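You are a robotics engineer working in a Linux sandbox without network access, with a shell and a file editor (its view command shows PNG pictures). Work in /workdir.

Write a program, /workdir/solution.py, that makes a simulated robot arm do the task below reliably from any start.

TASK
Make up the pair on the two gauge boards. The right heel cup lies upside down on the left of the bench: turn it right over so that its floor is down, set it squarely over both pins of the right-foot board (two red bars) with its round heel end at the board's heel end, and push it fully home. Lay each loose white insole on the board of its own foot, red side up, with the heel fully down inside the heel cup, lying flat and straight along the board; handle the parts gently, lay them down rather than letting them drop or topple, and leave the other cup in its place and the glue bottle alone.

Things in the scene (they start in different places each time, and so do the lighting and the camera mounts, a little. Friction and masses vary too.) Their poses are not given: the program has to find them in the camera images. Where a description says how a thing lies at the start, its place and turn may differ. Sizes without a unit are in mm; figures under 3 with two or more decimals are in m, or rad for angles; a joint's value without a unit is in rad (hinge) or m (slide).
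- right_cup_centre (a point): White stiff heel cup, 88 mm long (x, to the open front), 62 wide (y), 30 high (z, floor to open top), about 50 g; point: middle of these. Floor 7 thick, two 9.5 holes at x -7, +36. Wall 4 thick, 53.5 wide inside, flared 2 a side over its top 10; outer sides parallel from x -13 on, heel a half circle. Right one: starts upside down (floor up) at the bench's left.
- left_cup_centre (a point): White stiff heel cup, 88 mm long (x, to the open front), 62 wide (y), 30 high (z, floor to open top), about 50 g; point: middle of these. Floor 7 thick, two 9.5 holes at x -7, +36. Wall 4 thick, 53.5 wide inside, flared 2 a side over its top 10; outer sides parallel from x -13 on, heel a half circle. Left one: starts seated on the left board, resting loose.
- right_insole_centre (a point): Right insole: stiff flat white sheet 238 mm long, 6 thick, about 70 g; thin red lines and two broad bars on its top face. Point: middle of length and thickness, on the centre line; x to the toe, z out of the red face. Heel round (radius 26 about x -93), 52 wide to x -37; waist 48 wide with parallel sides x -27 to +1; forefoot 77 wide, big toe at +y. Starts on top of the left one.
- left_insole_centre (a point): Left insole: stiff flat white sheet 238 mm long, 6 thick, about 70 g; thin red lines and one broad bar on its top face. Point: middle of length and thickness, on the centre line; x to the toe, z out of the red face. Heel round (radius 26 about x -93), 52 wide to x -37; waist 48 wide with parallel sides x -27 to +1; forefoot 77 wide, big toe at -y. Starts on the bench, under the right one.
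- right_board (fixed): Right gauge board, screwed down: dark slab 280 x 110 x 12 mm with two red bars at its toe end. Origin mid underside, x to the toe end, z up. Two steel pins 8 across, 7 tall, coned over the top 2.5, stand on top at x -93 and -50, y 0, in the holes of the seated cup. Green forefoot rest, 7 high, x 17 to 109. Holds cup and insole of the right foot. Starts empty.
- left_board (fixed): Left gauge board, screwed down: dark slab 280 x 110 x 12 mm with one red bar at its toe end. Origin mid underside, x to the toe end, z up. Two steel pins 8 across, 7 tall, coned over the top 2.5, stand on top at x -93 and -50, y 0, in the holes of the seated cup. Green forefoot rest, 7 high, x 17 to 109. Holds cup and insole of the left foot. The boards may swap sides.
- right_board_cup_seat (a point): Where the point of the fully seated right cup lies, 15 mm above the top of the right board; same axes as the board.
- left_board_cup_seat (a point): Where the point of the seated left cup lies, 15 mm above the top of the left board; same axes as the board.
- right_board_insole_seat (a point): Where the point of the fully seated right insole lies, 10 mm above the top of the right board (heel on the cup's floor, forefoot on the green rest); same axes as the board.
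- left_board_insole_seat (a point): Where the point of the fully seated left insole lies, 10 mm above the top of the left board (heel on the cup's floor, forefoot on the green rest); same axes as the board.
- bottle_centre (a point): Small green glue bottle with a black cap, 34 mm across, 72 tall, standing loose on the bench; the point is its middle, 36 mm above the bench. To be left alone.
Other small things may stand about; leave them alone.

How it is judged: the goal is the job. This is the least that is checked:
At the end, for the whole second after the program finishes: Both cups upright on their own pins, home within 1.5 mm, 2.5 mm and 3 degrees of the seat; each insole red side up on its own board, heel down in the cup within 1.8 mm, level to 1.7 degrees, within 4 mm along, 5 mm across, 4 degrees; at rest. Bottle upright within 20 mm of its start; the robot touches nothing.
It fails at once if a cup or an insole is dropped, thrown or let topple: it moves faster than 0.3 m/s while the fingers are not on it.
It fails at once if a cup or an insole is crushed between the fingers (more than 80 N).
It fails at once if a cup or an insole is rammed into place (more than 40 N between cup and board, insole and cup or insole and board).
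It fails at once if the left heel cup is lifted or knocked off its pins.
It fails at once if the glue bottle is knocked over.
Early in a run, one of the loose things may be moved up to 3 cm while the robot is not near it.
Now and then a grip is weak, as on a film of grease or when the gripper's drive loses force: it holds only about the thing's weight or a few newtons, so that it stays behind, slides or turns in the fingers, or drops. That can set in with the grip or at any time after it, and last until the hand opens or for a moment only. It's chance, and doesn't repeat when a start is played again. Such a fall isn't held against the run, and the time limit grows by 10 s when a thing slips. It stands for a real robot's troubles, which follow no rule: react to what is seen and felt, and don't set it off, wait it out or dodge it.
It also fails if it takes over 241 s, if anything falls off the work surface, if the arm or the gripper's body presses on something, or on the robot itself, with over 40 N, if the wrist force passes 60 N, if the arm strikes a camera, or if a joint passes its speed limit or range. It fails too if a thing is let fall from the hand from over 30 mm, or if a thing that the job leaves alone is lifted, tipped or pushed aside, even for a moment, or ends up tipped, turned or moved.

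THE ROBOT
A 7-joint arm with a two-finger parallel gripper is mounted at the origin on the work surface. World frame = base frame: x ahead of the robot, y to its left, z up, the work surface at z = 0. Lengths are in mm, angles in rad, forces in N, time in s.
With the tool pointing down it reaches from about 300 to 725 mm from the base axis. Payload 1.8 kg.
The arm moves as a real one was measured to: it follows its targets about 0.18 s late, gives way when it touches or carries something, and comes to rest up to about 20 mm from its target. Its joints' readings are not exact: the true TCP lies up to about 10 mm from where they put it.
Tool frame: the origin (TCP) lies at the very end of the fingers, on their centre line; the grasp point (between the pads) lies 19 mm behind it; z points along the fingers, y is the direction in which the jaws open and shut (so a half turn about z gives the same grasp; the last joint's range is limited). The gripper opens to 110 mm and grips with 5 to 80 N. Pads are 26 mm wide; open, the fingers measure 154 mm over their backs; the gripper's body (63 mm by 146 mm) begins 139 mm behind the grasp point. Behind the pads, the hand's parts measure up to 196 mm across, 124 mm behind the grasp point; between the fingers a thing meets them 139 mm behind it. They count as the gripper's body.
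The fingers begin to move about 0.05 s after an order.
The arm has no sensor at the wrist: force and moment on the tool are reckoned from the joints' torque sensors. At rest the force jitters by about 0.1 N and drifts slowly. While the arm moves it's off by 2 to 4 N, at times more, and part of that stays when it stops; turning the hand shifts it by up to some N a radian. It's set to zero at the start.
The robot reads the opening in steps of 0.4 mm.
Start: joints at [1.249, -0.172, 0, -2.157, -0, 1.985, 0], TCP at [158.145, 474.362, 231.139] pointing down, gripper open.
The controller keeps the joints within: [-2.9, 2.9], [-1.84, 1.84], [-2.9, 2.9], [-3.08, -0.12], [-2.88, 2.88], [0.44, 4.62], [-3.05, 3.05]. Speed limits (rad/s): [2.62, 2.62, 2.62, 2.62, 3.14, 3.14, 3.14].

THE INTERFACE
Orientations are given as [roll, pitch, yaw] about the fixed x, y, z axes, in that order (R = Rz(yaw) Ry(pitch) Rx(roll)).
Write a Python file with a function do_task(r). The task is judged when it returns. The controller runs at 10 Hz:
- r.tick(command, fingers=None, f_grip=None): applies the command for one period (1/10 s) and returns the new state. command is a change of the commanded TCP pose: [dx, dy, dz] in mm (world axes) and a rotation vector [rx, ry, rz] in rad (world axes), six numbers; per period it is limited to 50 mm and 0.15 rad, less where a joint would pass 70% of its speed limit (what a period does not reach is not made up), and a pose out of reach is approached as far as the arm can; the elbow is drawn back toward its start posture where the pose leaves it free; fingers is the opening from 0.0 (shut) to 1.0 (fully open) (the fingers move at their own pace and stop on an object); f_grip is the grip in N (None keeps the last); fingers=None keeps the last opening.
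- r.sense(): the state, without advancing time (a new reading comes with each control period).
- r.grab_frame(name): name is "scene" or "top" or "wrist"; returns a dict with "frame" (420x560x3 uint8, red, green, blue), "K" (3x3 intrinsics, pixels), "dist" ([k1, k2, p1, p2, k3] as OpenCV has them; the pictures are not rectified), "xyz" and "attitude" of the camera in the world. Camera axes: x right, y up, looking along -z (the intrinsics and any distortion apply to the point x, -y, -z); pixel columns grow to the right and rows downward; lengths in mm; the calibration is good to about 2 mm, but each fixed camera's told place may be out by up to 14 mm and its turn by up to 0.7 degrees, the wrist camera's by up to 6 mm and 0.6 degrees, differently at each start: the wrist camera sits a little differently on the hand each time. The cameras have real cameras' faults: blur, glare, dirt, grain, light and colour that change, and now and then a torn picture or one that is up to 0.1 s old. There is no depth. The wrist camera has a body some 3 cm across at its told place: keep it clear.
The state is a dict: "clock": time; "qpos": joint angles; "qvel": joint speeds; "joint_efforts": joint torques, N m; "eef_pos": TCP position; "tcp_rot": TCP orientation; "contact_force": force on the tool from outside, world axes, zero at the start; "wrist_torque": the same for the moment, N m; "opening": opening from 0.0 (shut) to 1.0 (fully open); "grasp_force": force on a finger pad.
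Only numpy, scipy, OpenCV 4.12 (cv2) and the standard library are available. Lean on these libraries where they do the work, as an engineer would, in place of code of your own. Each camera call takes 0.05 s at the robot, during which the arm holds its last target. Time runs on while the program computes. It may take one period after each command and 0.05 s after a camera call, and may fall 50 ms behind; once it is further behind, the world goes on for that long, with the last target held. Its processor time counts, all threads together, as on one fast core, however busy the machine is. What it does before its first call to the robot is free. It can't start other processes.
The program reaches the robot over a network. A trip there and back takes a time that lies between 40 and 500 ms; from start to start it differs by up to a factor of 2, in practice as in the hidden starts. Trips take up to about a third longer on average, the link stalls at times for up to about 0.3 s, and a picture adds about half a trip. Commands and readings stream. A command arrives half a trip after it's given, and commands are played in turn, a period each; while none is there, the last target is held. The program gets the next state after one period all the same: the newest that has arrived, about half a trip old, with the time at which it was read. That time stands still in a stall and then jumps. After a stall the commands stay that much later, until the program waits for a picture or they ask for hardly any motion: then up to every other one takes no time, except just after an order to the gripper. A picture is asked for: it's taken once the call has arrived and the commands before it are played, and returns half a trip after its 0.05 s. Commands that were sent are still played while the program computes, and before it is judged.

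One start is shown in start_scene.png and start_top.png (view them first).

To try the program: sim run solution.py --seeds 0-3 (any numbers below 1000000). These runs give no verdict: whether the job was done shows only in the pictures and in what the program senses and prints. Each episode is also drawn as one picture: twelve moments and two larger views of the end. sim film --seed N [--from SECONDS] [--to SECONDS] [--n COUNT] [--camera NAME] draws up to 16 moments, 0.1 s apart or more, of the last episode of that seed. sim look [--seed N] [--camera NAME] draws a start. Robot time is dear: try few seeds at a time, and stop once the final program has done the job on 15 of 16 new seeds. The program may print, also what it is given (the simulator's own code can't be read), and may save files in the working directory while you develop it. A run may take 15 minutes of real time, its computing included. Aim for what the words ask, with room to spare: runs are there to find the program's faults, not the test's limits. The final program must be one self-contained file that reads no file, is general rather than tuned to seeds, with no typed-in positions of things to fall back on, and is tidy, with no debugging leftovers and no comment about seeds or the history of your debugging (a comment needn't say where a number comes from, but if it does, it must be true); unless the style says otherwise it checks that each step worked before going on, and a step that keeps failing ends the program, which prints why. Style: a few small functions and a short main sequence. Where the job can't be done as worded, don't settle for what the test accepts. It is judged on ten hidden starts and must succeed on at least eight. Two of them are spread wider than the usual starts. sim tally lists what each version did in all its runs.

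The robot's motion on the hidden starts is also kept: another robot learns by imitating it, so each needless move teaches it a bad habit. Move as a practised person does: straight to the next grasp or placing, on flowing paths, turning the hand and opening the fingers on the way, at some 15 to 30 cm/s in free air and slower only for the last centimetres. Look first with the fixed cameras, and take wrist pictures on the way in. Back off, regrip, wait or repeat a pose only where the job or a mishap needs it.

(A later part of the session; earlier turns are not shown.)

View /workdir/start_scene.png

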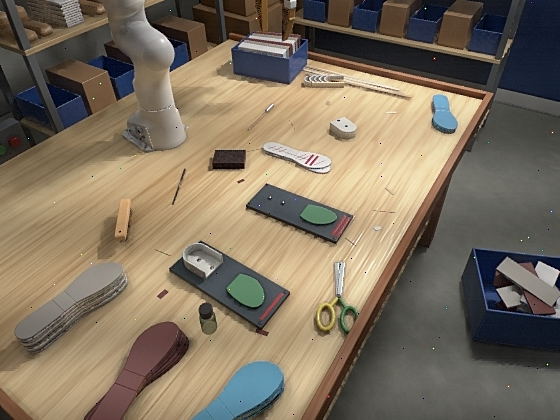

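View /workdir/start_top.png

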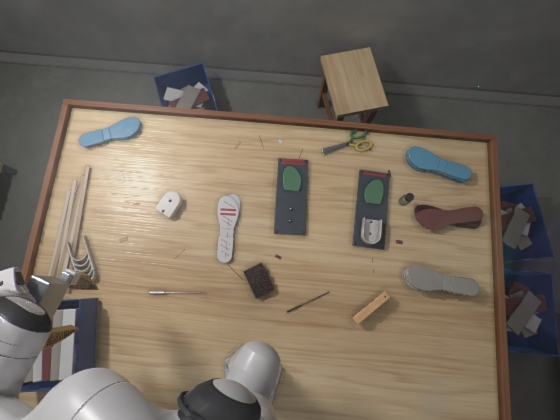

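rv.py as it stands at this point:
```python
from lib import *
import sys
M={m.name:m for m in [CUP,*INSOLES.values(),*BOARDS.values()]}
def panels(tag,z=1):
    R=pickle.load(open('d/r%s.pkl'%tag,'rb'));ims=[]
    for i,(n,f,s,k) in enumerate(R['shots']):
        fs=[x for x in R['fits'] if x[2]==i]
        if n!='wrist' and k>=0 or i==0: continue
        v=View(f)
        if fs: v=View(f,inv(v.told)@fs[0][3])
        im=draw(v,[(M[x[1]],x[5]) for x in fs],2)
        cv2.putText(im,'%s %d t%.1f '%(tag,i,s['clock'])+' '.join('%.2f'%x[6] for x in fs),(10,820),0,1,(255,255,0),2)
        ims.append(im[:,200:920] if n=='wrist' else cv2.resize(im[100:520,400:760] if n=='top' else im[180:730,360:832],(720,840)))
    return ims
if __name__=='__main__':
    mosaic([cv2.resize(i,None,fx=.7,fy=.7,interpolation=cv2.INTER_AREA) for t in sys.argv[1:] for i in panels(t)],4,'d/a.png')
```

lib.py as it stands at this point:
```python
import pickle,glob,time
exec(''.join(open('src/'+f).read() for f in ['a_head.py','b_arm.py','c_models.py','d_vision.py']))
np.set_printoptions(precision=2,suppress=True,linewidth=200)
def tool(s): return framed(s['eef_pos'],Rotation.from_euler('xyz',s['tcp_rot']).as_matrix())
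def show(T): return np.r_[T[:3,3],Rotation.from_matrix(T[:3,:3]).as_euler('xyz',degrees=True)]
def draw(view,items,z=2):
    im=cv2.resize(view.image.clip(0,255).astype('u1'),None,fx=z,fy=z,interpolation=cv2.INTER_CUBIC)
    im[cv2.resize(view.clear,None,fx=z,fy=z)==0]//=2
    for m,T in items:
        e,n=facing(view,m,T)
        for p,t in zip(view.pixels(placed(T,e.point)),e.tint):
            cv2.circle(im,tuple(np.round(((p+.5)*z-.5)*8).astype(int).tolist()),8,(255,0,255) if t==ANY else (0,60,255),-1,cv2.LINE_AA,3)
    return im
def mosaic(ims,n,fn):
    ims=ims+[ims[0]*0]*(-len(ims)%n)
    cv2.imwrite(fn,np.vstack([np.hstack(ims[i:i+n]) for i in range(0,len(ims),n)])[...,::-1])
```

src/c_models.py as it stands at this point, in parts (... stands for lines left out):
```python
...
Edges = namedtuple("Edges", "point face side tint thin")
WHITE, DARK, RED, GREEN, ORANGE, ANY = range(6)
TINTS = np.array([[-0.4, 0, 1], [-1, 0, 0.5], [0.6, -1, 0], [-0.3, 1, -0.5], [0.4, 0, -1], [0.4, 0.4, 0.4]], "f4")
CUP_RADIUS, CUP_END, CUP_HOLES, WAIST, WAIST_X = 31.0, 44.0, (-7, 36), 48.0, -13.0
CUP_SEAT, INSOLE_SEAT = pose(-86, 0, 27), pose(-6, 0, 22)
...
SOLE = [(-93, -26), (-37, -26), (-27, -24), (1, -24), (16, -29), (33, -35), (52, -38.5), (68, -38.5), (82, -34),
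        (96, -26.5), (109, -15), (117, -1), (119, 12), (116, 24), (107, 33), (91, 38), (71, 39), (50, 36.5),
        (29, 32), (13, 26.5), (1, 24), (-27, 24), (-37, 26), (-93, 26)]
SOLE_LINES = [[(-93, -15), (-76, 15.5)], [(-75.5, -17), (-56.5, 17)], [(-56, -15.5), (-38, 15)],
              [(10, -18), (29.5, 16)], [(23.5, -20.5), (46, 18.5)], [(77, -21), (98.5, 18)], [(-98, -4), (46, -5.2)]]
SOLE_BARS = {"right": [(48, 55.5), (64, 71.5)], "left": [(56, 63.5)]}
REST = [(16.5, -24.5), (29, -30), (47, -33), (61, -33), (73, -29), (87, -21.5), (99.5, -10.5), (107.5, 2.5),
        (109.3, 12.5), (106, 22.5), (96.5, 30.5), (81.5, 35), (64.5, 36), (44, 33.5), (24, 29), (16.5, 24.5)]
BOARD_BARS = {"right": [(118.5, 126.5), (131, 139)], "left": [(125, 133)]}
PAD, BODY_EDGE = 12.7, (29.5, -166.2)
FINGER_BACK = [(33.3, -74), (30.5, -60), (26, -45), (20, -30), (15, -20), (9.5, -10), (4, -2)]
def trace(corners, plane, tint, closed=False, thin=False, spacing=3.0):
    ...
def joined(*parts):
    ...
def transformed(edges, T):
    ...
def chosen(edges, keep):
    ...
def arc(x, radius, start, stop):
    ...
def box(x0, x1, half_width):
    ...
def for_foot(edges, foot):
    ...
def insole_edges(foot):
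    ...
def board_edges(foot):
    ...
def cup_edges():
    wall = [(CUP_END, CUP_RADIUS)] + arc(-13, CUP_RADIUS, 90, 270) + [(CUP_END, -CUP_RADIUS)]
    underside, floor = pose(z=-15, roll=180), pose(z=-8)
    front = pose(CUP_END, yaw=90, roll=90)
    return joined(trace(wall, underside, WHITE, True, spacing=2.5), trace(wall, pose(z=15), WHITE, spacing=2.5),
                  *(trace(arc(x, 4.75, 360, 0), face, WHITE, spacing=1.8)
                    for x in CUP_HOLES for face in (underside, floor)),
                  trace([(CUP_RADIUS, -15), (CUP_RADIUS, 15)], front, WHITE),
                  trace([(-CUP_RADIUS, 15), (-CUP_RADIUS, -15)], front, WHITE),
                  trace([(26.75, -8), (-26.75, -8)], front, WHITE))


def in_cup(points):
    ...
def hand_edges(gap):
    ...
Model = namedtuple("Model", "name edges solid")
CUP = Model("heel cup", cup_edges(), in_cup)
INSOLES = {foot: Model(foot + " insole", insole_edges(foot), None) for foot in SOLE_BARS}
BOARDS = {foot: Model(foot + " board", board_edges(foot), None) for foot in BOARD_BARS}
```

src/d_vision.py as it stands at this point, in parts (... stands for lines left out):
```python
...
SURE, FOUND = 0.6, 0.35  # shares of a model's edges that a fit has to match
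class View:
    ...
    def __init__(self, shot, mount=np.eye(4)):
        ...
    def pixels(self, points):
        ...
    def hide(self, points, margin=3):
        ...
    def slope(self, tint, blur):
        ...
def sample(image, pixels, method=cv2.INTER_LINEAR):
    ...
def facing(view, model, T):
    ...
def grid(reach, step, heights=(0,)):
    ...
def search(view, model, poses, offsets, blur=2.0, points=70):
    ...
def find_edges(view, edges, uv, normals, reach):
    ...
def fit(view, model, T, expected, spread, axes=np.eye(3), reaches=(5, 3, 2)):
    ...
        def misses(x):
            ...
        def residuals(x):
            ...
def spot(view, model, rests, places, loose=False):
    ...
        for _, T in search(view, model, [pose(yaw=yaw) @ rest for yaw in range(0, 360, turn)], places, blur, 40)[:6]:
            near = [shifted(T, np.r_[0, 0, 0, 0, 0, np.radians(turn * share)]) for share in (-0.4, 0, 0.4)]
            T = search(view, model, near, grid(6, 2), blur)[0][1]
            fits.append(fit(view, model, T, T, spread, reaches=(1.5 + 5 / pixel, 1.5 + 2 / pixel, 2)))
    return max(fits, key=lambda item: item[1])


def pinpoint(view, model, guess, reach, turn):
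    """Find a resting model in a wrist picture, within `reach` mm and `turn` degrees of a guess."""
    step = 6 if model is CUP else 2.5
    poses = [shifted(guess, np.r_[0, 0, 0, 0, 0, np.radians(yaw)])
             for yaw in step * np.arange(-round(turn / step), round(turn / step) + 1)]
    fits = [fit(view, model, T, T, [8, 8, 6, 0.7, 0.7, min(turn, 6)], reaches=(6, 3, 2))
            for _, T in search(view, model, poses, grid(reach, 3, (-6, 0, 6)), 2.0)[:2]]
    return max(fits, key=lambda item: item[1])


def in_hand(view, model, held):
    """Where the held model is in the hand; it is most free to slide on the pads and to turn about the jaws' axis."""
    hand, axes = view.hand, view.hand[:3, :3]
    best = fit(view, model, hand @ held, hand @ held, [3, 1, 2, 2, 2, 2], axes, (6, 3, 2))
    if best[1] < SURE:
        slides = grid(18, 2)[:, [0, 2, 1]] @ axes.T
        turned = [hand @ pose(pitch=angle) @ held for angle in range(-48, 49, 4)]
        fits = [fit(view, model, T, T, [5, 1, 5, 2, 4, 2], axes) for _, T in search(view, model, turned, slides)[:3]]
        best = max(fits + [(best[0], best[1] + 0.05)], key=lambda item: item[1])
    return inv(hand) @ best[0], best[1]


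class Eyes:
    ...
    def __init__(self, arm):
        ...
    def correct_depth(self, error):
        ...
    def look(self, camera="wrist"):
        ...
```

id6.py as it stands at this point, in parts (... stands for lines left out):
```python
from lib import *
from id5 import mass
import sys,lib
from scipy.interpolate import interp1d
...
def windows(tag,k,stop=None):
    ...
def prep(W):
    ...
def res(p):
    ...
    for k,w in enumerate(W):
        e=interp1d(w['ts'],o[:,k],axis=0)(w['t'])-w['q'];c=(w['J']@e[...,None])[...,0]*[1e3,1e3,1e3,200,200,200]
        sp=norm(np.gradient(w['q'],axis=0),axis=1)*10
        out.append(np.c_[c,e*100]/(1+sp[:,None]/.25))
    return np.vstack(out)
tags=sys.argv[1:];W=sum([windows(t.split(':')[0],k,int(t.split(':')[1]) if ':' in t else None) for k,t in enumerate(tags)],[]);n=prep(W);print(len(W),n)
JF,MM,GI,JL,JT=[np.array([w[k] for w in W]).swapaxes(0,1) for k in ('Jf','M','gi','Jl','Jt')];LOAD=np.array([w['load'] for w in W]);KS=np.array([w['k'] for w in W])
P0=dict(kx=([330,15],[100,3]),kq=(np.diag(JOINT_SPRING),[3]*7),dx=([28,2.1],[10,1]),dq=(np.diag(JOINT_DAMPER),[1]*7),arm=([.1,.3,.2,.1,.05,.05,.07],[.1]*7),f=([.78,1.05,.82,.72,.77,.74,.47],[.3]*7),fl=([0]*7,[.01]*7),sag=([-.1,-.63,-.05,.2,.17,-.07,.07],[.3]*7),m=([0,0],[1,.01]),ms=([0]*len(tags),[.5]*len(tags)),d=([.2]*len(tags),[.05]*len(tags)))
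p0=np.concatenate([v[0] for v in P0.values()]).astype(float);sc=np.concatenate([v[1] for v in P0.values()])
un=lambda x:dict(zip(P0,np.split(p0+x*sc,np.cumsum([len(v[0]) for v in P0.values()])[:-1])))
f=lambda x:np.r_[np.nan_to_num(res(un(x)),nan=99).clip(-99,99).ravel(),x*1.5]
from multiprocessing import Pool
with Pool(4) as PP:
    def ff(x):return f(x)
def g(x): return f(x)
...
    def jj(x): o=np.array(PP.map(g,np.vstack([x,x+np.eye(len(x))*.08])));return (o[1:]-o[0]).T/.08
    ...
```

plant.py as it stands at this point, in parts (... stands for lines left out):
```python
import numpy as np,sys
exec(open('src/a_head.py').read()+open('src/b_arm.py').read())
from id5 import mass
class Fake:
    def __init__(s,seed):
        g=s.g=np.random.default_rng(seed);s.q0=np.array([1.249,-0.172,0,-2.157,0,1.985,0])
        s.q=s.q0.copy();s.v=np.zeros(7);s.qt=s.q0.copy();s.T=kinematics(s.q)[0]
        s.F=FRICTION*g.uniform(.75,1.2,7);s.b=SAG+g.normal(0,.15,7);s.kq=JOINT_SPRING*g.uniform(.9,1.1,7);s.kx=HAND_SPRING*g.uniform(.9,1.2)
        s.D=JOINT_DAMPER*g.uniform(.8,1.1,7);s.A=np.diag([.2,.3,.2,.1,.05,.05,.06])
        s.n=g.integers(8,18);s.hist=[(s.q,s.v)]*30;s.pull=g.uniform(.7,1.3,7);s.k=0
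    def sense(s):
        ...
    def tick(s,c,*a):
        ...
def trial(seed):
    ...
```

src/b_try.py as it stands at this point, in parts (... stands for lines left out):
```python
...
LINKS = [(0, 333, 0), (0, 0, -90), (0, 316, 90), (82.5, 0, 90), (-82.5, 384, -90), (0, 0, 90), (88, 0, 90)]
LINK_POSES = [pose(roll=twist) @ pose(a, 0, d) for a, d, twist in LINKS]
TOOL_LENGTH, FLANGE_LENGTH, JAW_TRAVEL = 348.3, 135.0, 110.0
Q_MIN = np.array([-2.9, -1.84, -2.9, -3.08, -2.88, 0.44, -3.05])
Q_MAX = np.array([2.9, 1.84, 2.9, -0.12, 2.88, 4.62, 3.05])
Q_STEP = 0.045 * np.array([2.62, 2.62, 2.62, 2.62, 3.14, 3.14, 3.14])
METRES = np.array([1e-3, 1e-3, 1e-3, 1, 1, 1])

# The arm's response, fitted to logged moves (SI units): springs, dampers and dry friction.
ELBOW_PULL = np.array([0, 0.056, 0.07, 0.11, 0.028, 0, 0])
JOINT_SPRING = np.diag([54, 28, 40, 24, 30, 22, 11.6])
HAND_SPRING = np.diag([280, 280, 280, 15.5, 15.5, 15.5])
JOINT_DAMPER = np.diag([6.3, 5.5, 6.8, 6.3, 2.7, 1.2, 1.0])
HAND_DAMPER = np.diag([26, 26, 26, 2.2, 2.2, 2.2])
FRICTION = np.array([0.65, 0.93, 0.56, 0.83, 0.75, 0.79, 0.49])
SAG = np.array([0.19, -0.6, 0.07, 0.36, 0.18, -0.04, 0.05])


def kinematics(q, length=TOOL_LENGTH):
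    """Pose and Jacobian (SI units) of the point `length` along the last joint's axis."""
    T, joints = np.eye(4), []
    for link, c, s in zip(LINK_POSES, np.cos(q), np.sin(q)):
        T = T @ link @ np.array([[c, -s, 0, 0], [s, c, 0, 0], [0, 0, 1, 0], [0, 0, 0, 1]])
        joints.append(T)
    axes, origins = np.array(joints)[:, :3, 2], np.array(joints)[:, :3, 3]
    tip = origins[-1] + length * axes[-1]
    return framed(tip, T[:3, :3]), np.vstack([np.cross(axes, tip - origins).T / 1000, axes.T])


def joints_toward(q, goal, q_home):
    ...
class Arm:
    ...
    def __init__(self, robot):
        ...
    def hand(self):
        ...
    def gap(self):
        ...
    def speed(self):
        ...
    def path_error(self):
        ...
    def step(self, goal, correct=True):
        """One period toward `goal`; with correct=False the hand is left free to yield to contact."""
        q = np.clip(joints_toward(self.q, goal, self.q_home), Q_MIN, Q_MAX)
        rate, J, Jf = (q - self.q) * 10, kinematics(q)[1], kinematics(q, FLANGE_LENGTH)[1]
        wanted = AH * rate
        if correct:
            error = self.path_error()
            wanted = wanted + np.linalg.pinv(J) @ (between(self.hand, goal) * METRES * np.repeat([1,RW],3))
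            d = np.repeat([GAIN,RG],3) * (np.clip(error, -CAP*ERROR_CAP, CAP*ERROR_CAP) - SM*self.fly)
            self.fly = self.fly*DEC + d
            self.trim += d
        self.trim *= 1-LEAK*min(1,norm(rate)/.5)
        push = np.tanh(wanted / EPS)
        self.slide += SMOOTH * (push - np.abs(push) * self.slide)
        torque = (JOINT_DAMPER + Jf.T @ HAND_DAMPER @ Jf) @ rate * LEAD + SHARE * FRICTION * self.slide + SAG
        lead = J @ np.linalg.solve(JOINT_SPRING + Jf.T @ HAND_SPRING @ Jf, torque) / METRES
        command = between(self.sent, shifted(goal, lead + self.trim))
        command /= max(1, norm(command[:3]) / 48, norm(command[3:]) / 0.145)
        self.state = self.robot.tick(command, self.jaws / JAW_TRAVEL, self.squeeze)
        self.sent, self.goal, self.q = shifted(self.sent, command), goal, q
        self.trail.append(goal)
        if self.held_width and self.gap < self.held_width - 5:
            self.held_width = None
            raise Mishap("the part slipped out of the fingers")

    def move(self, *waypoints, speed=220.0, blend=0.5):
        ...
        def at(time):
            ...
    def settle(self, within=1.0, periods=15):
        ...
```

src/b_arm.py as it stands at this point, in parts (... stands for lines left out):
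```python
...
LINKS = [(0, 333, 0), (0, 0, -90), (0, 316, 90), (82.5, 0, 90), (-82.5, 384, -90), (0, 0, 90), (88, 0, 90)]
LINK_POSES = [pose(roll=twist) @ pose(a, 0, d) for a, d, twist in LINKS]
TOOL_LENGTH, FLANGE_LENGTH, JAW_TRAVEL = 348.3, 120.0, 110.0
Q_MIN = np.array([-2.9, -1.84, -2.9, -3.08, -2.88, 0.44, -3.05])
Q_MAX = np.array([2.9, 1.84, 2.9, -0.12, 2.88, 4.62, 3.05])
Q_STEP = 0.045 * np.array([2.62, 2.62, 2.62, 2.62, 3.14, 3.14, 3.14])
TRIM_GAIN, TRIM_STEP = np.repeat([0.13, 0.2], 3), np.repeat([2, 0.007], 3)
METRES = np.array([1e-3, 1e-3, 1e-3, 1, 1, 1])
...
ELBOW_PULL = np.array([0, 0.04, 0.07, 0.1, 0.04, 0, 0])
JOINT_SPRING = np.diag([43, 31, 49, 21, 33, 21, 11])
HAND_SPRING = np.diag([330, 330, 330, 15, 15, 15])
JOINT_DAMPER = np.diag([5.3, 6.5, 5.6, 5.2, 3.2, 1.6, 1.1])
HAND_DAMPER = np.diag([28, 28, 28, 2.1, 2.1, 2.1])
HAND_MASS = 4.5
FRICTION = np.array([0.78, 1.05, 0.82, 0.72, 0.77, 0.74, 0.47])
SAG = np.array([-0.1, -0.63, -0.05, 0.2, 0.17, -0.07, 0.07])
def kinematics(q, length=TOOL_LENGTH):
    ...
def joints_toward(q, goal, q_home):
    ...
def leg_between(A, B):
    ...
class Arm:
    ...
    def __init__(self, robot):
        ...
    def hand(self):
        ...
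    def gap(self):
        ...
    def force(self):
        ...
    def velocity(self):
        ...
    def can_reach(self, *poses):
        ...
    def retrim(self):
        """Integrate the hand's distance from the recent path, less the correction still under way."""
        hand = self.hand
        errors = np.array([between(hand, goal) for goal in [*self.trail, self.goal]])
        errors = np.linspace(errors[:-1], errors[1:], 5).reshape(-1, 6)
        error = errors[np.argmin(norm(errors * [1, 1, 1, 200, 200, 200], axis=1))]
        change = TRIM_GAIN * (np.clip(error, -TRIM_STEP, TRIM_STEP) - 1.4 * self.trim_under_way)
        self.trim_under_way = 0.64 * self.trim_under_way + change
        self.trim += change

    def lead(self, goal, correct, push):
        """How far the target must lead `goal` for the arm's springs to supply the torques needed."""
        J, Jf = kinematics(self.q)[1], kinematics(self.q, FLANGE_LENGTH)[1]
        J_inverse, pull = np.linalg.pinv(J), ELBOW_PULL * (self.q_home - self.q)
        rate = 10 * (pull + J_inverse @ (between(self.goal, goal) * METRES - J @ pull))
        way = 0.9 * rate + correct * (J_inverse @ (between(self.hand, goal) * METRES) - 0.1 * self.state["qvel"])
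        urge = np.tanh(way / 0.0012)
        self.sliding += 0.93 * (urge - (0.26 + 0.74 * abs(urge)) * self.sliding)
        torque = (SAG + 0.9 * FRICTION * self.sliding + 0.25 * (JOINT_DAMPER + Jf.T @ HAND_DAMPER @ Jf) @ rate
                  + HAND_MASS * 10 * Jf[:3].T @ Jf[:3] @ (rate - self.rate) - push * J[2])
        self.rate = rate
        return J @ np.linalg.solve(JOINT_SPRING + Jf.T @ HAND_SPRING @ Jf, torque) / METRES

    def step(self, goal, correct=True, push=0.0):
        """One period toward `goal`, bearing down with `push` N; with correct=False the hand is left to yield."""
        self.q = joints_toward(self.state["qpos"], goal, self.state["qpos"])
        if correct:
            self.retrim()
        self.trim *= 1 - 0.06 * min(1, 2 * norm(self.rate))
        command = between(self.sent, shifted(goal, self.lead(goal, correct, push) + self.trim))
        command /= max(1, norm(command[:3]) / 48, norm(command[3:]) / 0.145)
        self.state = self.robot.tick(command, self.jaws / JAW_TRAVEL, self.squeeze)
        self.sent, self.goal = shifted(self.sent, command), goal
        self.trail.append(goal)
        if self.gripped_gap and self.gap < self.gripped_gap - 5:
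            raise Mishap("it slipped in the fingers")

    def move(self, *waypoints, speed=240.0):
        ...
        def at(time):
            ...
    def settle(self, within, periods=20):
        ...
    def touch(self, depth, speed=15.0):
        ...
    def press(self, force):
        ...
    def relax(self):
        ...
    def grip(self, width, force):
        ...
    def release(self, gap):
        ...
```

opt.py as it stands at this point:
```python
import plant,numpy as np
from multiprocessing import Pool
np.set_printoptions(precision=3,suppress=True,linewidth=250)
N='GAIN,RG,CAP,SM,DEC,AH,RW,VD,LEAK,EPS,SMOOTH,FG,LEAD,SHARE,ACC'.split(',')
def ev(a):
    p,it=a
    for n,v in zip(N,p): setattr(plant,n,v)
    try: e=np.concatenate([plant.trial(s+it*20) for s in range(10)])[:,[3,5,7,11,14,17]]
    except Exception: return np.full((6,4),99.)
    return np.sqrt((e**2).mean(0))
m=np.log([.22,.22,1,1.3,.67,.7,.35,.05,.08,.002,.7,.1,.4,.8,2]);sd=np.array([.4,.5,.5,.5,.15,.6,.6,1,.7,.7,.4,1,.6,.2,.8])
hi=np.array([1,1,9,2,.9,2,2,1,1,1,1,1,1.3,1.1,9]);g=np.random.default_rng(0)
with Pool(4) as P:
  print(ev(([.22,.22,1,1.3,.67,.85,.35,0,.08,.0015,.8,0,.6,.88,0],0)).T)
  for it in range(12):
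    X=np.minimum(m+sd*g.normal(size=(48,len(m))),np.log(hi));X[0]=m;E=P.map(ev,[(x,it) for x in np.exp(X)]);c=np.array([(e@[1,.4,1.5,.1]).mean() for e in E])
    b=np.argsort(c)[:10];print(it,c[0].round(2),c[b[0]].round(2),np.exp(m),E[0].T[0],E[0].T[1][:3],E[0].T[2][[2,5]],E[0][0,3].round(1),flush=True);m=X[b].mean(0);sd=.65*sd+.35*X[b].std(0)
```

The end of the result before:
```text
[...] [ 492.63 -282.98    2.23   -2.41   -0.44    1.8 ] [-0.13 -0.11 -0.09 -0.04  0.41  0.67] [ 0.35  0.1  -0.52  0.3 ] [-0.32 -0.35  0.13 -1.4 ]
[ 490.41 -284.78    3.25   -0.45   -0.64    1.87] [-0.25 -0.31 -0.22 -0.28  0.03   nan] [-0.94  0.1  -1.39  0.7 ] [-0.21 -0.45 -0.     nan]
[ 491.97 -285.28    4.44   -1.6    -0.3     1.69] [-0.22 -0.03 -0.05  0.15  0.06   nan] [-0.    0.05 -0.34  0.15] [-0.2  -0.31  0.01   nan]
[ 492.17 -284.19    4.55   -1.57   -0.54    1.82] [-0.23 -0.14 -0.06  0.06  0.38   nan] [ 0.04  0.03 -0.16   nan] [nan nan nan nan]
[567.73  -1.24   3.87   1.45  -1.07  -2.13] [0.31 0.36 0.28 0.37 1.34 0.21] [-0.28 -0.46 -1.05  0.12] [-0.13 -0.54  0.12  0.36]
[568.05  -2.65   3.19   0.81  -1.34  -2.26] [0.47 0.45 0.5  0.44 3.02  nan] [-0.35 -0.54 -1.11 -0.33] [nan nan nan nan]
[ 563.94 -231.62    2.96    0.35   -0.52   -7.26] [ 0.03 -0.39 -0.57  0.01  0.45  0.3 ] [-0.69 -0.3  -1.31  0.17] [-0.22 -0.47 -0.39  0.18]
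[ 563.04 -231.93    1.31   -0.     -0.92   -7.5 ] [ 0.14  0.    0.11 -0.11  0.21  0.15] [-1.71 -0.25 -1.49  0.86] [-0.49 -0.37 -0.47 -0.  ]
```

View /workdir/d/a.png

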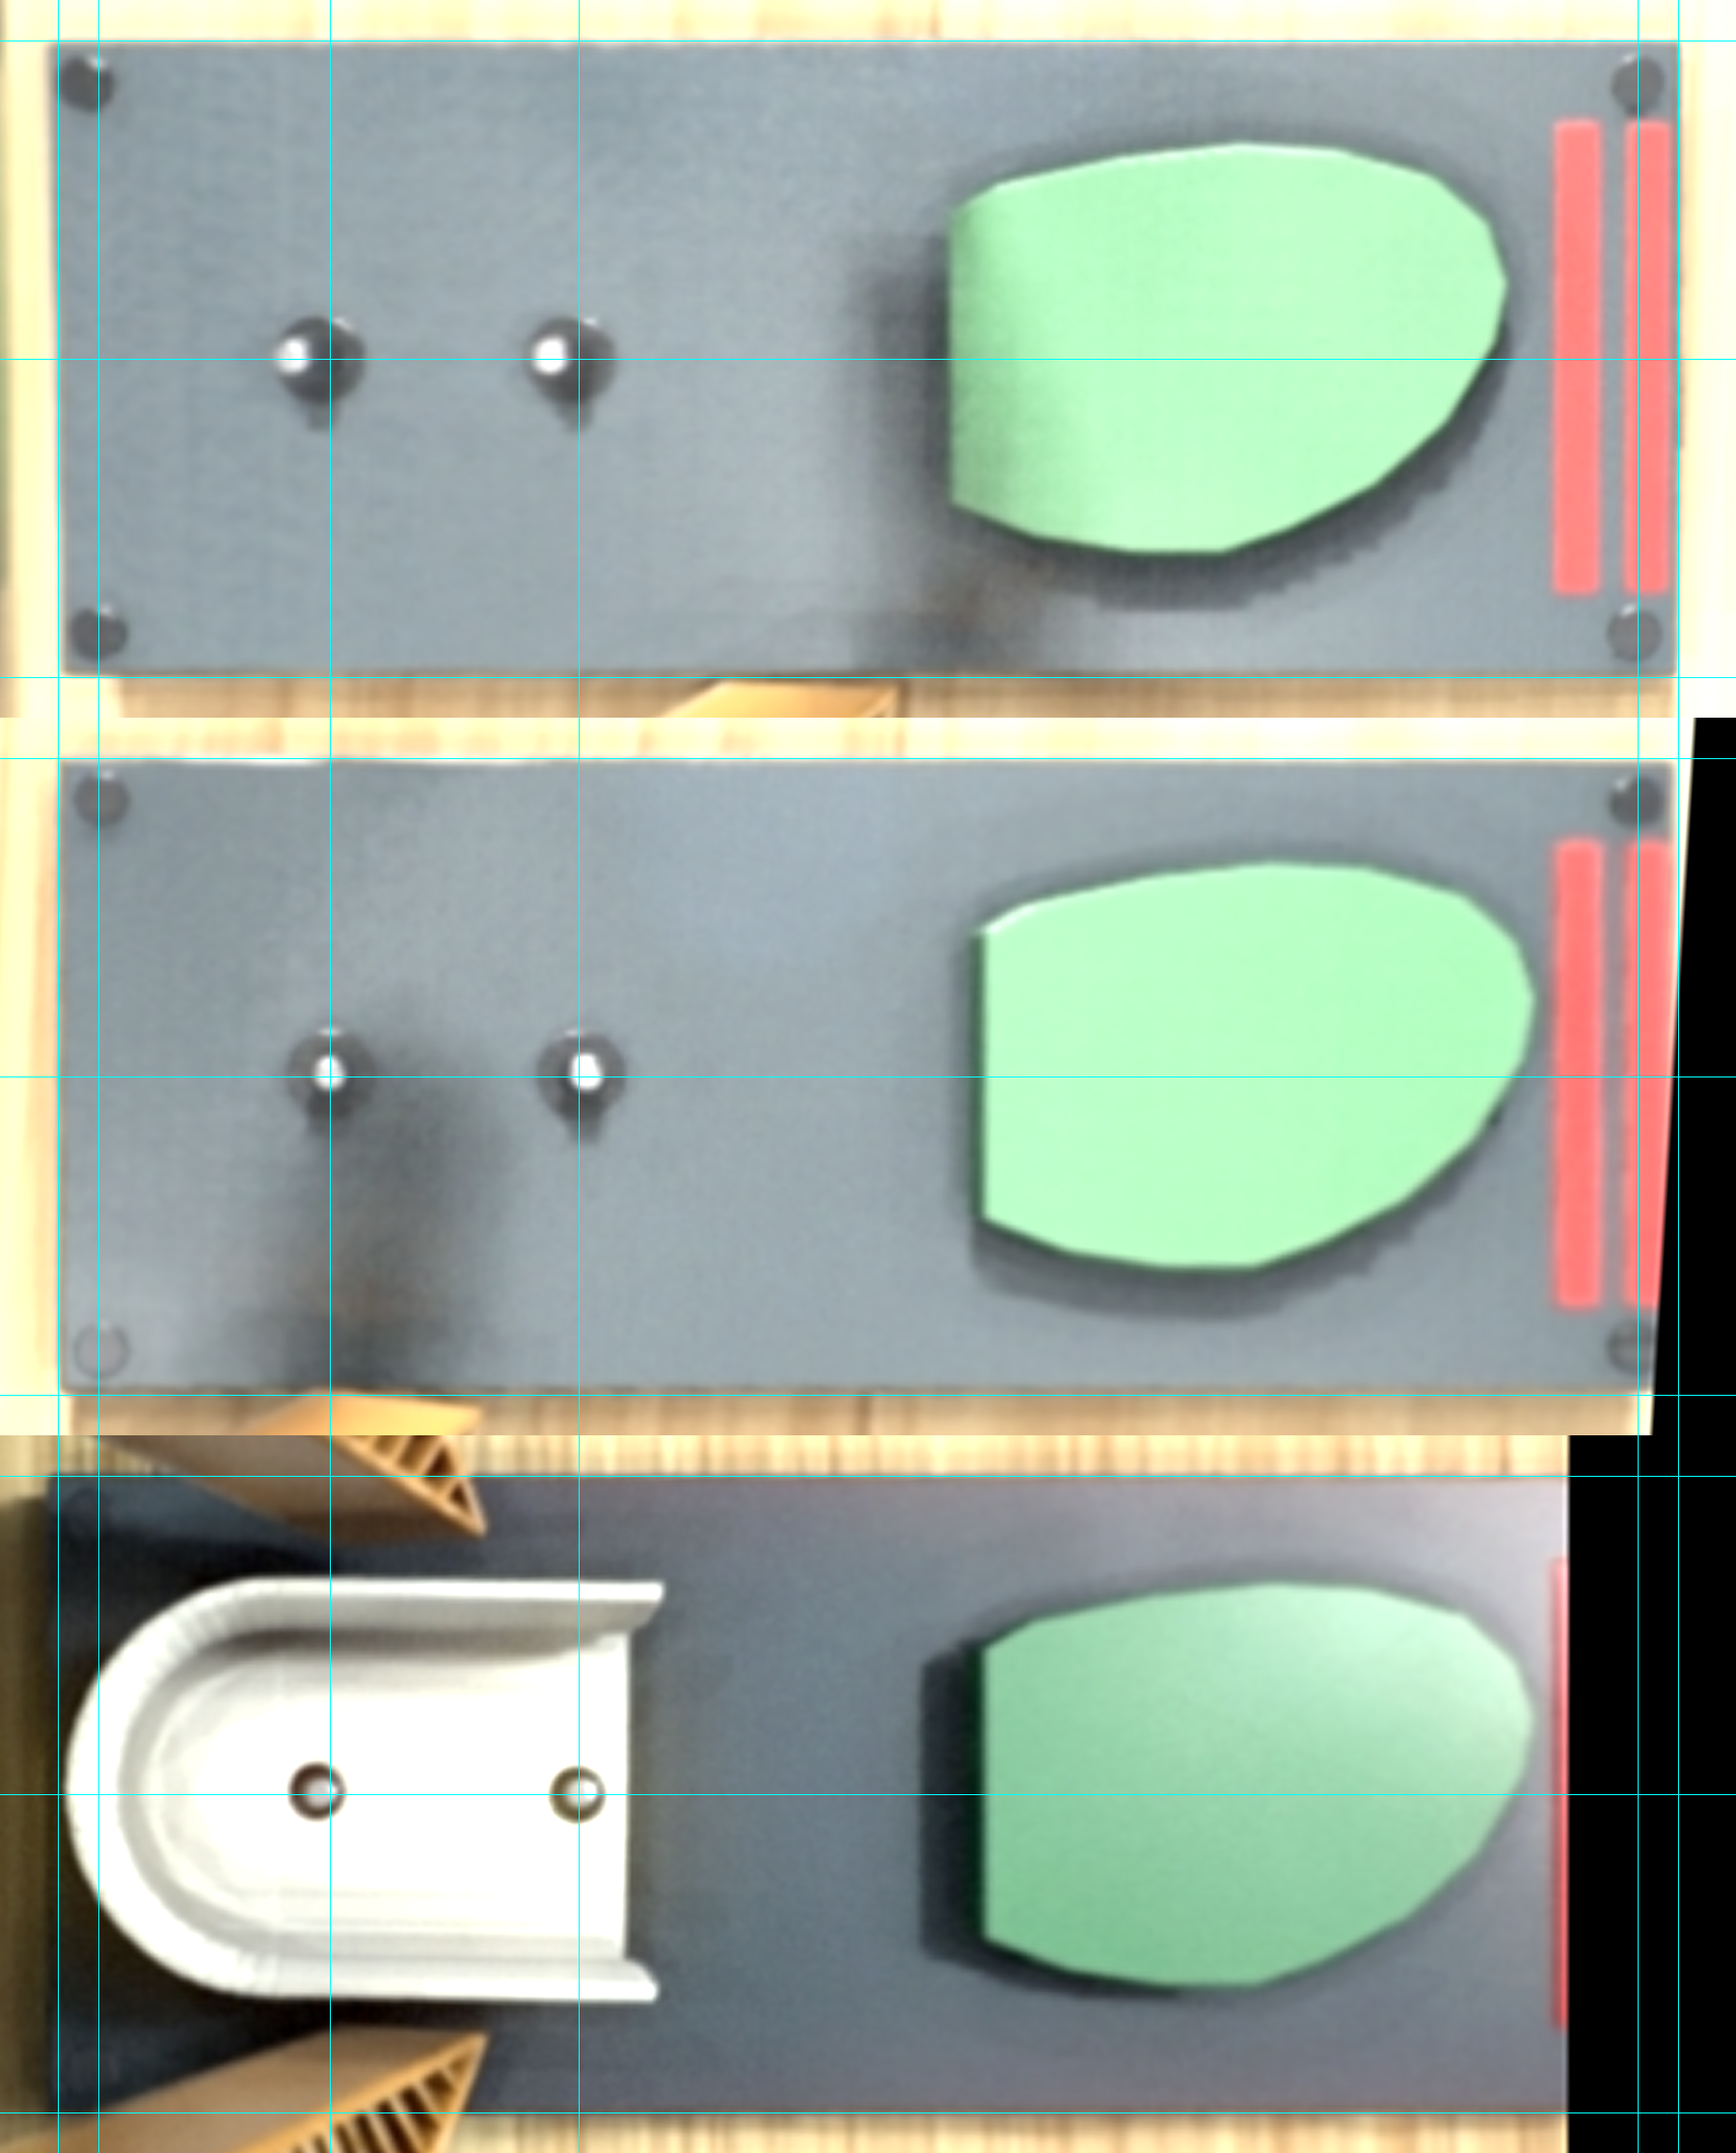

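```bash
cd /workdir; sed -i 's/fl=(\[0\]\*7,\[.01\]\*7)/fl=([0]*7,[1e-5]*7)/; s/m=(\[0,0\],\[1,.01\])/m=([2,0],[1,1e-5])/; s/sag=(\[-.1,-.63,-.05,.2,.17,-.07,.07\],\[.3\]\*7)/sag=([0]*7,[.1]*7)/; s/kq=(np.diag(JOINT_SPRING),\[3\]\*7)/kq=([40,30,50,25,35,25,10],[1.5]*7)/' id6.py; OMP_NUM_THREADS=1 python3 id6.py 6509:440 5109:470 2>&1 | tail -13
python3 - <<'E'
s=open('src/c_models.py').read()
s=s.replace('''    wall = [(CUP_END, CUP_RADIUS)] + arc(-13, CUP_RADIUS, 90, 270) + [(CUP_END, -CUP_RADIUS)]
''','''    wall, flare = ([(CUP_END, r)] + arc(-13, r, 90, 270) + [(CUP_END, -r)] for r in (CUP_RADIUS, CUP_RADIUS - 2.2))
''')
open('src/c_models.py','w').write(s)
s=open('src/d_vision.py').read()
a=s.index('def pinpoint');b=s.index('def in_hand')
s=s[:a]+'''def pinpoint(view, model, guess, reach, turn):
    """Find a resting model in a wrist picture, within `reach` mm and `turn` degrees of a guess."""
    step = 6 if model is CUP else 2.5
    poses = [shifted(guess, np.r_[0, 0, 0, 0, 0, np.radians(yaw)])
             for yaw in step * np.arange(-round(turn / step), round(turn / step) + 1)]
    best = search(view, model, poses, grid(reach, 3, (-6, 0, 6)), 2.0)[0][1]
    # Distance shows only in the model's size, so start from several places along the line of sight.
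    ray = (view.camera - best)[:3, 3] / norm((view.camera - best)[:3, 3])
    starts = [search(view, model, [shifted(best, np.r_[ray * nearer, 0, 0, 0])], grid(3, 1, (-2, -1, 0, 1, 2)), 1.0)[0][1]
              for nearer in (-12, -6, 0, 6, 12)]
    fits = [fit(view, model, T, T, [8, 8, 6, 0.7, 0.7, min(turn, 6)], reaches=(4, 2.5, 2)) for T in starts]
    return max(fits, key=lambda item: item[1])


'''+s[b:]
open('src/d_vision.py','w').write(s)
E
cat > rf.py <<'E'
# re-run recorded fits with the present code
from rv import *
import lib
def view(R,x):
    v=View(R['shots'][x[2]][1]);v=View(R['shots'][x[2]][1],inv(v.told)@x[3]);v.clear=x[4].copy();f0=R['shots'][0];v.hand=v.told@inv(View(f0[1]).told)@tool(f0[2]);return v
def d6(A,B): x=between(A,B);return np.r_[x[:3],np.degrees(x[3:])]
if __name__=='__main__':
  for tag in sys.argv[2:]:
    R=pickle.load(open('d/r%s.pkl'%tag,'rb'))
    for x in R['fits']:
        if x[0]=='pinpoint' and sys.argv[1] in x[1]:
            t=time.time();T,q=pinpoint(view(R,x),M[x[1]],*x[7]);print(tag,x[1],x[2],'vs guess',d6(x[7][0],T),'vs old',d6(x[5],T),'%.2f -> %.2f  %.2fs'%(x[6],q,time.time()-t))
E
python3 rf.py e 6509 5109 2>&1 | cut -c1-170; python3 rf.py board 5109
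```

```text
[0.958 0.416 0.588 0.237 0.344 0.287 0.613 0.207 0.632 0.239 0.338 0.163 0.397]
kx [375.038  18.979]
kq [40.361 29.812 49.876 25.565 31.909 25.781  9.544]
dx [33.312  2.561]
dq [7.662 6.364 6.799 6.168 3.564 2.492 0.988]
arm [0.079 0.175 0.21  0.198 0.013 0.122 0.031]
f [0.374 1.488 0.346 0.857 0.597 0.854 0.52 ]
fl [-0. -0. -0.  0. -0. -0.  0.]
sag [ 0.113 -0.037 -0.322 -0.489  0.081 -0.193  0.089]
m [2.293 0.   ]
ms [ 0.808 -0.124]
d [0.179 0.214]
[0.233 0.432 0.47  0.242 0.206 0.189 0.389 0.098 0.42  0.097 0.309 0.132 0.349]
6509 heel cup 3 vs guess [ 17.82 -19.02   3.84  -0.27  -0.08  -0.88] vs old [ 0.04  0.26 -0.34  0.05 -0.02  0.02] 0.88 -> 0.90  0.12s
6509 heel cup 5 vs guess [  1.91 -13.42  -5.62  -0.2    0.03  -0.2 ] vs old [ 7.17 -7.91  6.39 -0.43 -0.36 -0.1 ] 0.56 -> 0.62  0.11s
6509 right insole 8 vs guess [ 19.77 -17.77   3.95   0.13  -0.17  -1.5 ] vs old [ 0.   -0.   -0.02 -0.01 -0.   -0.  ] 0.92 -> 0.92  0.14s
6509 left insole 11 vs guess [ 29.33 -15.82   4.98   0.3   -0.52 -12.74] vs old [ 6.02  3.54 13.09  0.42 -0.31  0.02] 0.50 -> 0.93  0.12s
6509 left insole 13 vs guess [ 4.52  3.37 21.3   0.64 -2.07  0.02] vs old [ 8.68  2.37 16.87  0.49 -1.62 -0.15] 0.47 -> 0.88  0.14s
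6509 left insole 15 vs guess [ 4.65  3.22 21.25  0.56 -1.95 -0.06] vs old [ 8.63  2.32 16.73  0.44 -1.56 -0.15] 0.46 -> 0.88  0.14s
6509 left board 16 vs guess [ -1.28 -10.76   4.85  -0.06  -0.07  -0.31] vs old [ 0.   -0.   -0.06 -0.01  0.02  0.01] 0.61 -> 0.61  0.11s
6509 left board 17 vs guess [-0.46 -0.11  0.08 -0.11  0.   -0.04] vs old [ 0.01  0.01 -0.11  0.02  0.01  0.  ] 0.80 -> 0.81  0.10s
6509 left board 18 vs guess [-0.13 -0.05 -0.18 -0.11  0.18  0.03] vs old [ 0.01  0.02 -0.44  0.16  0.02  0.  ] 0.77 -> 0.76  0.12s
6509 left board 19 vs guess [-0.57 -0.04 -0.5  -0.28 -0.11 -0.06] vs old [-4.47 -0.36 -0.33 -0.2  -0.04 -0.01] 0.62 -> 0.70  0.11s
6509 left insole 21 vs guess [ 4.89  3.38 21.64  0.63 -1.98  0.  ] vs old [ 8.55  2.28 16.97  0.52 -1.66 -0.15] 0.50 -> 0.88  0.15s
6509 left board 22 vs guess [-3.28 -0.13 -0.03 -0.07  0.09  0.08] vs old [ 0.02 -0.    0.14 -0.02 -0.01 -0.  ] 0.67 -> 0.68  0.11s
6509 left board 23 vs guess [-0.91 -0.18 -0.11 -0.27 -0.12 -0.03] vs old [-4.64 -0.37 -0.69 -0.27 -0.15 -0.03] 0.67 -> 0.76  0.11s
6509 left board 24 vs guess [-4.71 -0.38 -0.73 -0.37 -0.09 -0.03] vs old [-0.01  0.03 -0.1   0.01  0.02 -0.01] 0.65 -> 0.62  0.10s
5109 heel cup 3 vs guess [ 8.79  3.07  3.65 -0.57 -0.79 -1.6 ] vs old [-0.04  0.03 -0.1   0.01  0.02 -0.  ] 0.87 -> 0.87  0.11s
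5109 heel cup 5 vs guess [  1.31 -10.36  -5.01  -0.62   0.11  -0.86] vs old [-0.14  0.21 -0.16 -0.02 -0.01 -0.03] 0.82 -> 0.82  0.09s
5109 right insole 8 vs guess [-6.04 -5.07  2.36  0.04 -0.34 -1.21] vs old [-0.01  0.01 -0.07  0.02  0.03  0.  ] 0.92 -> 0.93  0.13s
5109 left insole 11 vs guess [ -6.59 -14.48   3.09   0.18  -0.42   2.64] vs old [ 8.41  0.07 13.03  0.23 -0.03 -0.02] 0.47 -> 0.94  0.13s
5109 left board 12 vs guess [-2.69  3.23  0.32 -0.01 -0.29  0.18] vs old [ 0.02  0.   -0.22  0.01  0.05 -0.  ] 0.93 -> 0.93  0.09s
5109 right board 6 vs guess [-7.45 -8.38 -2.01 -0.19  0.18 -1.47] vs old [ 1.4  -0.74 -2.66 -0.35 -0.44  0.1 ] 0.85 -> 0.87  0.12s
5109 right board 9 vs guess [ 2.39 -1.38 -1.83 -0.03 -0.04 -0.03] vs old [ 0.01 -0.   -0.08  0.03 -0.    0.  ] 0.95 -> 0.95  0.11s
5109 left board 12 vs guess [-2.69  3.23  0.32 -0.01 -0.29  0.18] vs old [ 0.02  0.   -0.22  0.01  0.05 -0.  ] 0.93 -> 0.93  0.09s
```

```bash
cd /workdir; cat > t8.py <<'E'
from rf import *
import lib
r=CUP_RADIUS
def wall(r): return [(CUP_END, r)] + arc(-13, r, 90, 270) + [(CUP_END, -r)]
e=CUP.edges
V={'base':e,'rim':joined(e,trace(wall(28.8)[::-1],pose(z=15),WHITE,spacing=4)),'flare':joined(e,trace(wall(26.75)[::-1],pose(z=5),WHITE,spacing=3))}
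ims=[]
for tag in ('6509','5109'):
    R=pickle.load(open('d/r%s.pkl'%tag,'rb'));x=[x for x in R['fits'] if x[0]=='pinpoint' and x[1]=='heel cup'][1];v=view(R,x);best=x[5]
    ray=(v.camera-best)[:3,3];ray/=norm(ray)
    for k,E in V.items():
        m=CUP._replace(edges=E);o=[]
        for nr in range(-12,19,3):
            sc,T=search(v,m,[shifted(best,np.r_[ray*nr,0,0,0])],grid(3,1,(-2,-1,0,1,2)),1.0,300)[0];T,q=fit(v,m,T,T,[8,8,6,.7,.7,1],reaches=(4,2.5,2));o.append((sc,between(best,T)[:3]@ray,q))
        print(tag,k);print(np.array(o).T)
    x=[x for x in R['fits'] if x[0]=='pinpoint' and x[1]=='left board'][0];v=view(R,x);ims.append(draw(v,[(BOARDS['left'],x[5])],4)[:900,700:1600])
mosaic(ims,2,'d/a.png')
E
python3 t8.py
```

View /workdir/d/a.png

```text
6509 base
[[  0.45   0.46   0.47   0.47   0.47   0.47   0.47   0.46   0.44   0.45   0.44]
 [-16.19 -15.58  -0.82   0.26  -0.15   0.46   0.53  10.4   13.49  13.24  13.12]
 [  0.5    0.51   0.57   0.55   0.56   0.54   0.54   0.46   0.57   0.57   0.56]]
6509 rim
[[  0.45   0.46   0.46   0.47   0.47   0.47   0.47   0.47   0.46   0.45   0.45]
 [-17.31 -16.76 -15.44 -15.46   0.5    9.76   9.68   9.81   9.97   9.86  10.88]
 [  0.49   0.49   0.5    0.5    0.49   0.6    0.6    0.61   0.6    0.59   0.61]]
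6509 flare
[[  0.44   0.46   0.47   0.48   0.48   0.47   0.47   0.46   0.45   0.45   0.44]
 [-16.46 -15.3   -7.79  -7.66  -7.28   4.19   3.95   4.14   9.06   9.56   9.83]
 [  0.47   0.48   0.49   0.48   0.47   0.54   0.57   0.59   0.6    0.59   0.59]]
5109 base
[[ 0.54  0.56  0.57  0.56  0.57  0.57  0.56  0.53  0.5   0.45  0.42]
 [-0.35 -0.24 -0.17 -0.1  -0.14 -0.12  0.    0.08  0.2   0.31  0.47]
 [ 0.81  0.8   0.8   0.8   0.81  0.8   0.8   0.8   0.8   0.8   0.8 ]]
5109 rim
[[ 0.52  0.54  0.55  0.55  0.55  0.55  0.55  0.53  0.5   0.47  0.44]
 [-0.36 -0.28 -0.2  -0.13 -0.18 -0.15 -0.04  0.04  0.12  0.24  0.35]
 [ 0.68  0.67  0.68  0.67  0.68  0.68  0.67  0.68  0.68  0.67  0.68]]
5109 flare
[[ 0.5   0.51  0.52  0.52  0.52  0.52  0.51  0.5   0.47  0.44  0.42]
 [-0.43 -0.34 -0.25 -0.19 -0.17 -0.13 -0.06  0.01  0.11  0.24  0.34]
 [ 0.72  0.72  0.72  0.72  0.72  0.71  0.71  0.71  0.71  0.71  0.71]]
```

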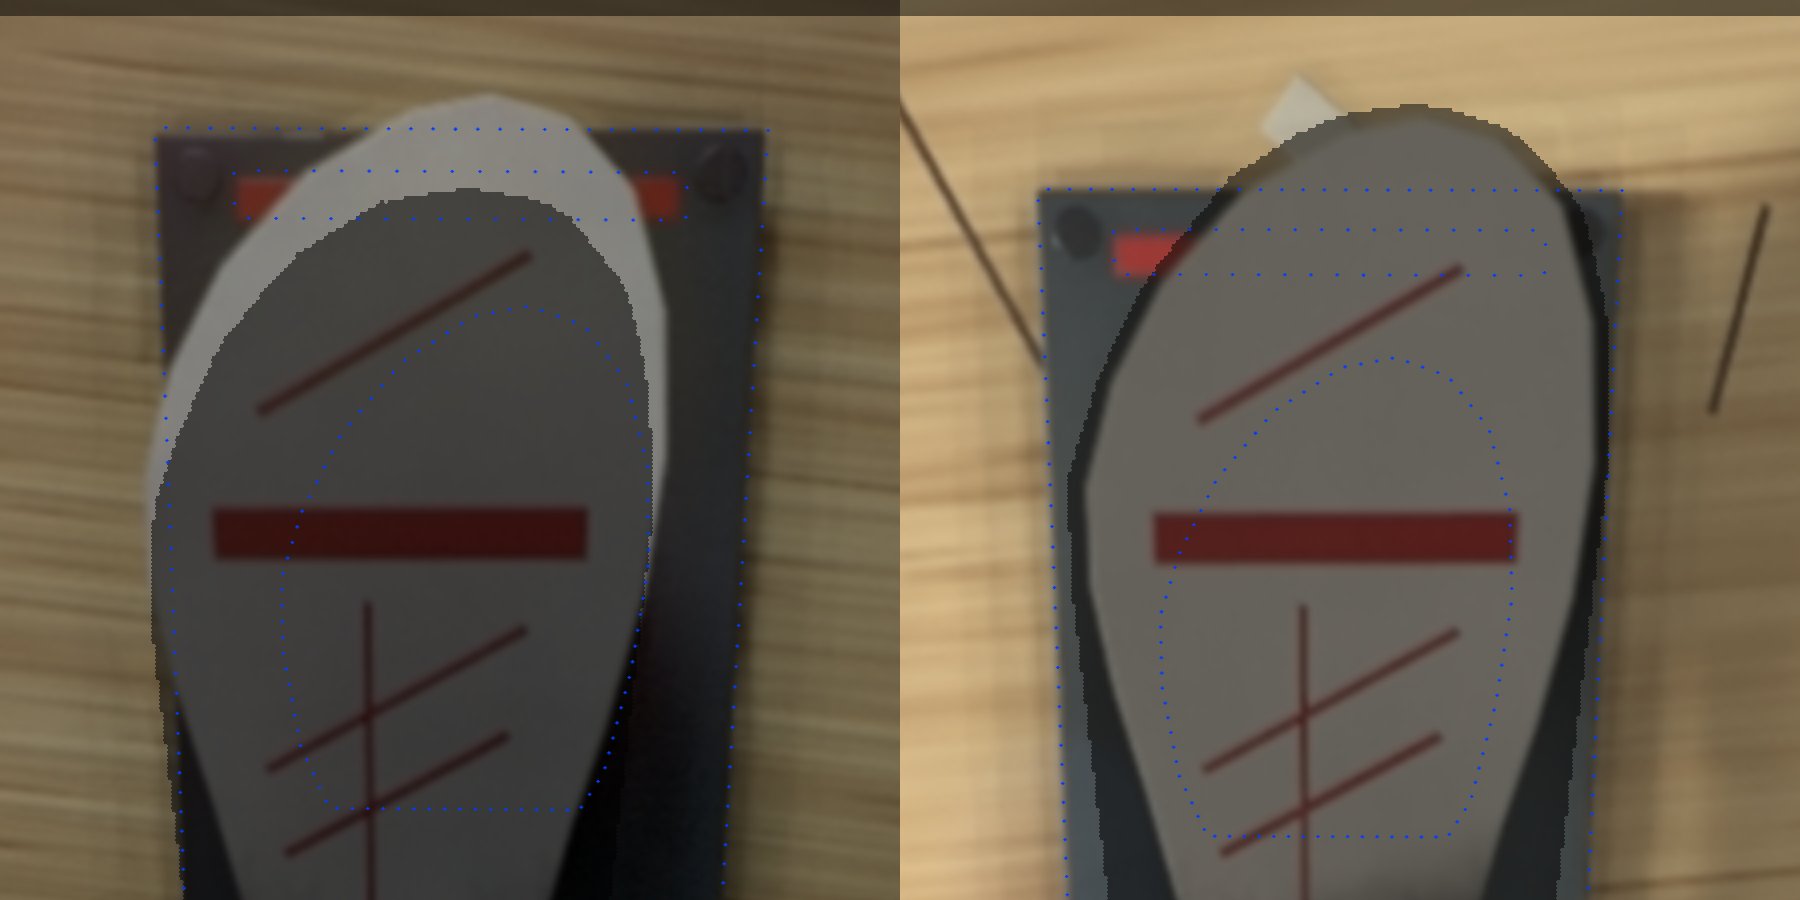

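```bash
cd /workdir; python3 - <<'E'
s=open('src/c_models.py').read()
s=s.replace('''    wall, flare = ([(CUP_END, r)] + arc(-13, r, 90, 270) + [(CUP_END, -r)] for r in (CUP_RADIUS, CUP_RADIUS - 2.2))
''','''    wall = [(CUP_END, CUP_RADIUS)] + arc(-13, CUP_RADIUS, 90, 270) + [(CUP_END, -CUP_RADIUS)]
''')
open('src/c_models.py','w').write(s)
s=open('src/b_arm.py').read()
a=s.index('JOINT_SPRING =');b=s.index('def kinematics')
s=s[:a]+'''JOINT_SPRING = np.diag([40, 30, 50, 25, 33, 25, 10])
HAND_SPRING = np.diag([380, 380, 380, 18, 18, 18])
JOINT_DAMPER = np.diag([7.2, 6.4, 6.6, 6.0, 3.4, 2.3, 1.0])
HAND_DAMPER = np.diag([33, 33, 33, 2.5, 2.5, 2.5])
FRICTION = np.array([0.45, 1.4, 0.45, 0.85, 0.65, 0.83, 0.5])
SAG = np.array([0.1, -0.04, -0.25, -0.4, 0.09, -0.17, 0.09])
HAND_MASS, HAND_WEIGHT = 4.5, 2.6


'''+s[b:]
s=s.replace("- push * J[2])","+ (HAND_WEIGHT - push) * J[2])")
open('src/b_arm.py','w').write(s)
s=s.replace("TRIM_GAIN * (np.clip(error, -TRIM_STEP, TRIM_STEP) - 1.4 *","np.repeat([GAIN,RG],3) * (np.clip(error, -CAP*TRIM_STEP, CAP*TRIM_STEP) - SM *").replace("0.9 * FRICTION","SHARE * FRICTION").replace("0.25 * (JOINT_D","LEAD * (JOINT_D").replace("HAND_MASS * 10","ACC * 10").replace("1 - 0.06 *","1 - LEAK *").replace("way / 0.0012","way / EPS").replace("(0.26 + 0.74 * abs","(FG + (1-FG) * abs").replace("way = 0.9 *","way = AH *")
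open('src/b_try.py','w').write(s)
s=open('plant.py').read()
s=s.replace("b_arm","b_try").replace("-s.b+","-s.b-s.w*J[2]+").replace("s.k=0","s.k=0;s.w=HAND_WEIGHT+g.normal(0,.8)").replace("g.normal(0,.15,7)","g.normal(0,.17,7)").replace("uniform(.75,1.2,7)","uniform(.75,1.3,7)").replace("integers(8,18)","integers(7,16)")
open('plant.py','w').write(s)
s=open('opt.py').read()
s=s.replace("'GAIN,RG,CAP,SM,DEC,AH,RW,VD,LEAK,EPS,SMOOTH,FG,LEAD,SHARE,ACC'","'GAIN,RG,CAP,SM,AH,LEAK,EPS,FG,LEAD,SHARE,ACC'")
a=s.index('m=np.log');b=s.index('with Pool')
s=s[:a]+"m=np.log([.2,.2,2,1.2,.8,.04,.0015,.25,.25,.9,4.5]);sd=np.array([.4,.4,.5,.4,.4,.8,.5,.6,.5,.12,.3]);hi=np.array([1,1,9,2,2,1,1,1,1.3,1.2,9]);g=np.random.default_rng(0)\n"+s[b:]
s=s.replace("[.22,.22,1,1.3,.67,.85,.35,0,.08,.0015,.8,0,.6,.88,0]","[.13,.2,1,1.4,.9,.06,.0012,.26,.25,.9,4.5]").replace("range(12)","range(8)").replace("(48,","(40,")
open('opt.py','w').write(s)
E
OMP_NUM_THREADS=1 python3 opt.py
```

```text
[[1.441 1.201 1.215 0.927 0.938 0.74 ]
 [1.345 1.464 1.55  0.    0.    0.   ]
 [0.307 0.282 0.29  0.188 0.164 0.146]
 [2.797 2.797 2.797 2.797 2.797 2.797]]
0 1.87 1.78 [0.2   0.2   2.    1.2   0.8   0.04  0.002 0.25  0.25  0.9   4.5  ] [1.456 1.297 1.123 0.886 0.741 0.663] [1.127 1.191 1.274] [0.207 0.132] 3.0
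1 1.67 1.62 [0.163 0.215 1.548 1.38  0.806 0.032 0.002 0.334 0.23  0.941 4.526] [1.161 1.126 1.049 0.924 0.752 0.558] [0.882 0.861 1.194] [0.176 0.136] 2.6
2 1.53 1.53 [0.16  0.212 1.534 1.386 0.687 0.032 0.001 0.274 0.21  0.955 4.545] [1.042 0.996 0.825 0.563 0.813 0.686] [0.845 0.818 0.811] [0.192 0.152] 2.6
3 1.83 1.83 [0.158 0.189 1.448 1.223 0.588 0.038 0.001 0.262 0.196 0.969 4.496] [1.397 1.168 1.189 0.853 0.718 0.637] [1.102 0.859 1.008] [0.244 0.187] 3.1
4 1.69 1.67 [0.142 0.183 1.273 0.989 0.541 0.043 0.002 0.285 0.194 0.994 4.568] [1.315 1.105 0.999 0.937 0.872 0.652] [1.048 0.723 1.266] [0.191 0.155] 2.5
5 1.73 1.71 [0.126 0.169 1.342 0.96  0.58  0.034 0.001 0.271 0.177 0.995 4.057] [1.268 1.136 0.98  0.758 0.867 0.705] [0.946 1.053 1.027] [0.22  0.136] 2.8
6 1.54 1.53 [0.152 0.149 1.439 1.004 0.511 0.033 0.001 0.301 0.182 0.973 3.936] [1.004 0.883 0.85  0.698 0.654 0.513] [1.077 0.913 1.121] [0.173 0.153] 2.7
7 3.05 1.84 [0.145 0.152 1.454 1.089 0.539 0.032 0.001 0.309 0.183 0.963 4.073] [2.632 2.441 2.173 1.766 1.695 1.563] [1.31  1.16  1.375] [0.232 0.131] 4.4
```

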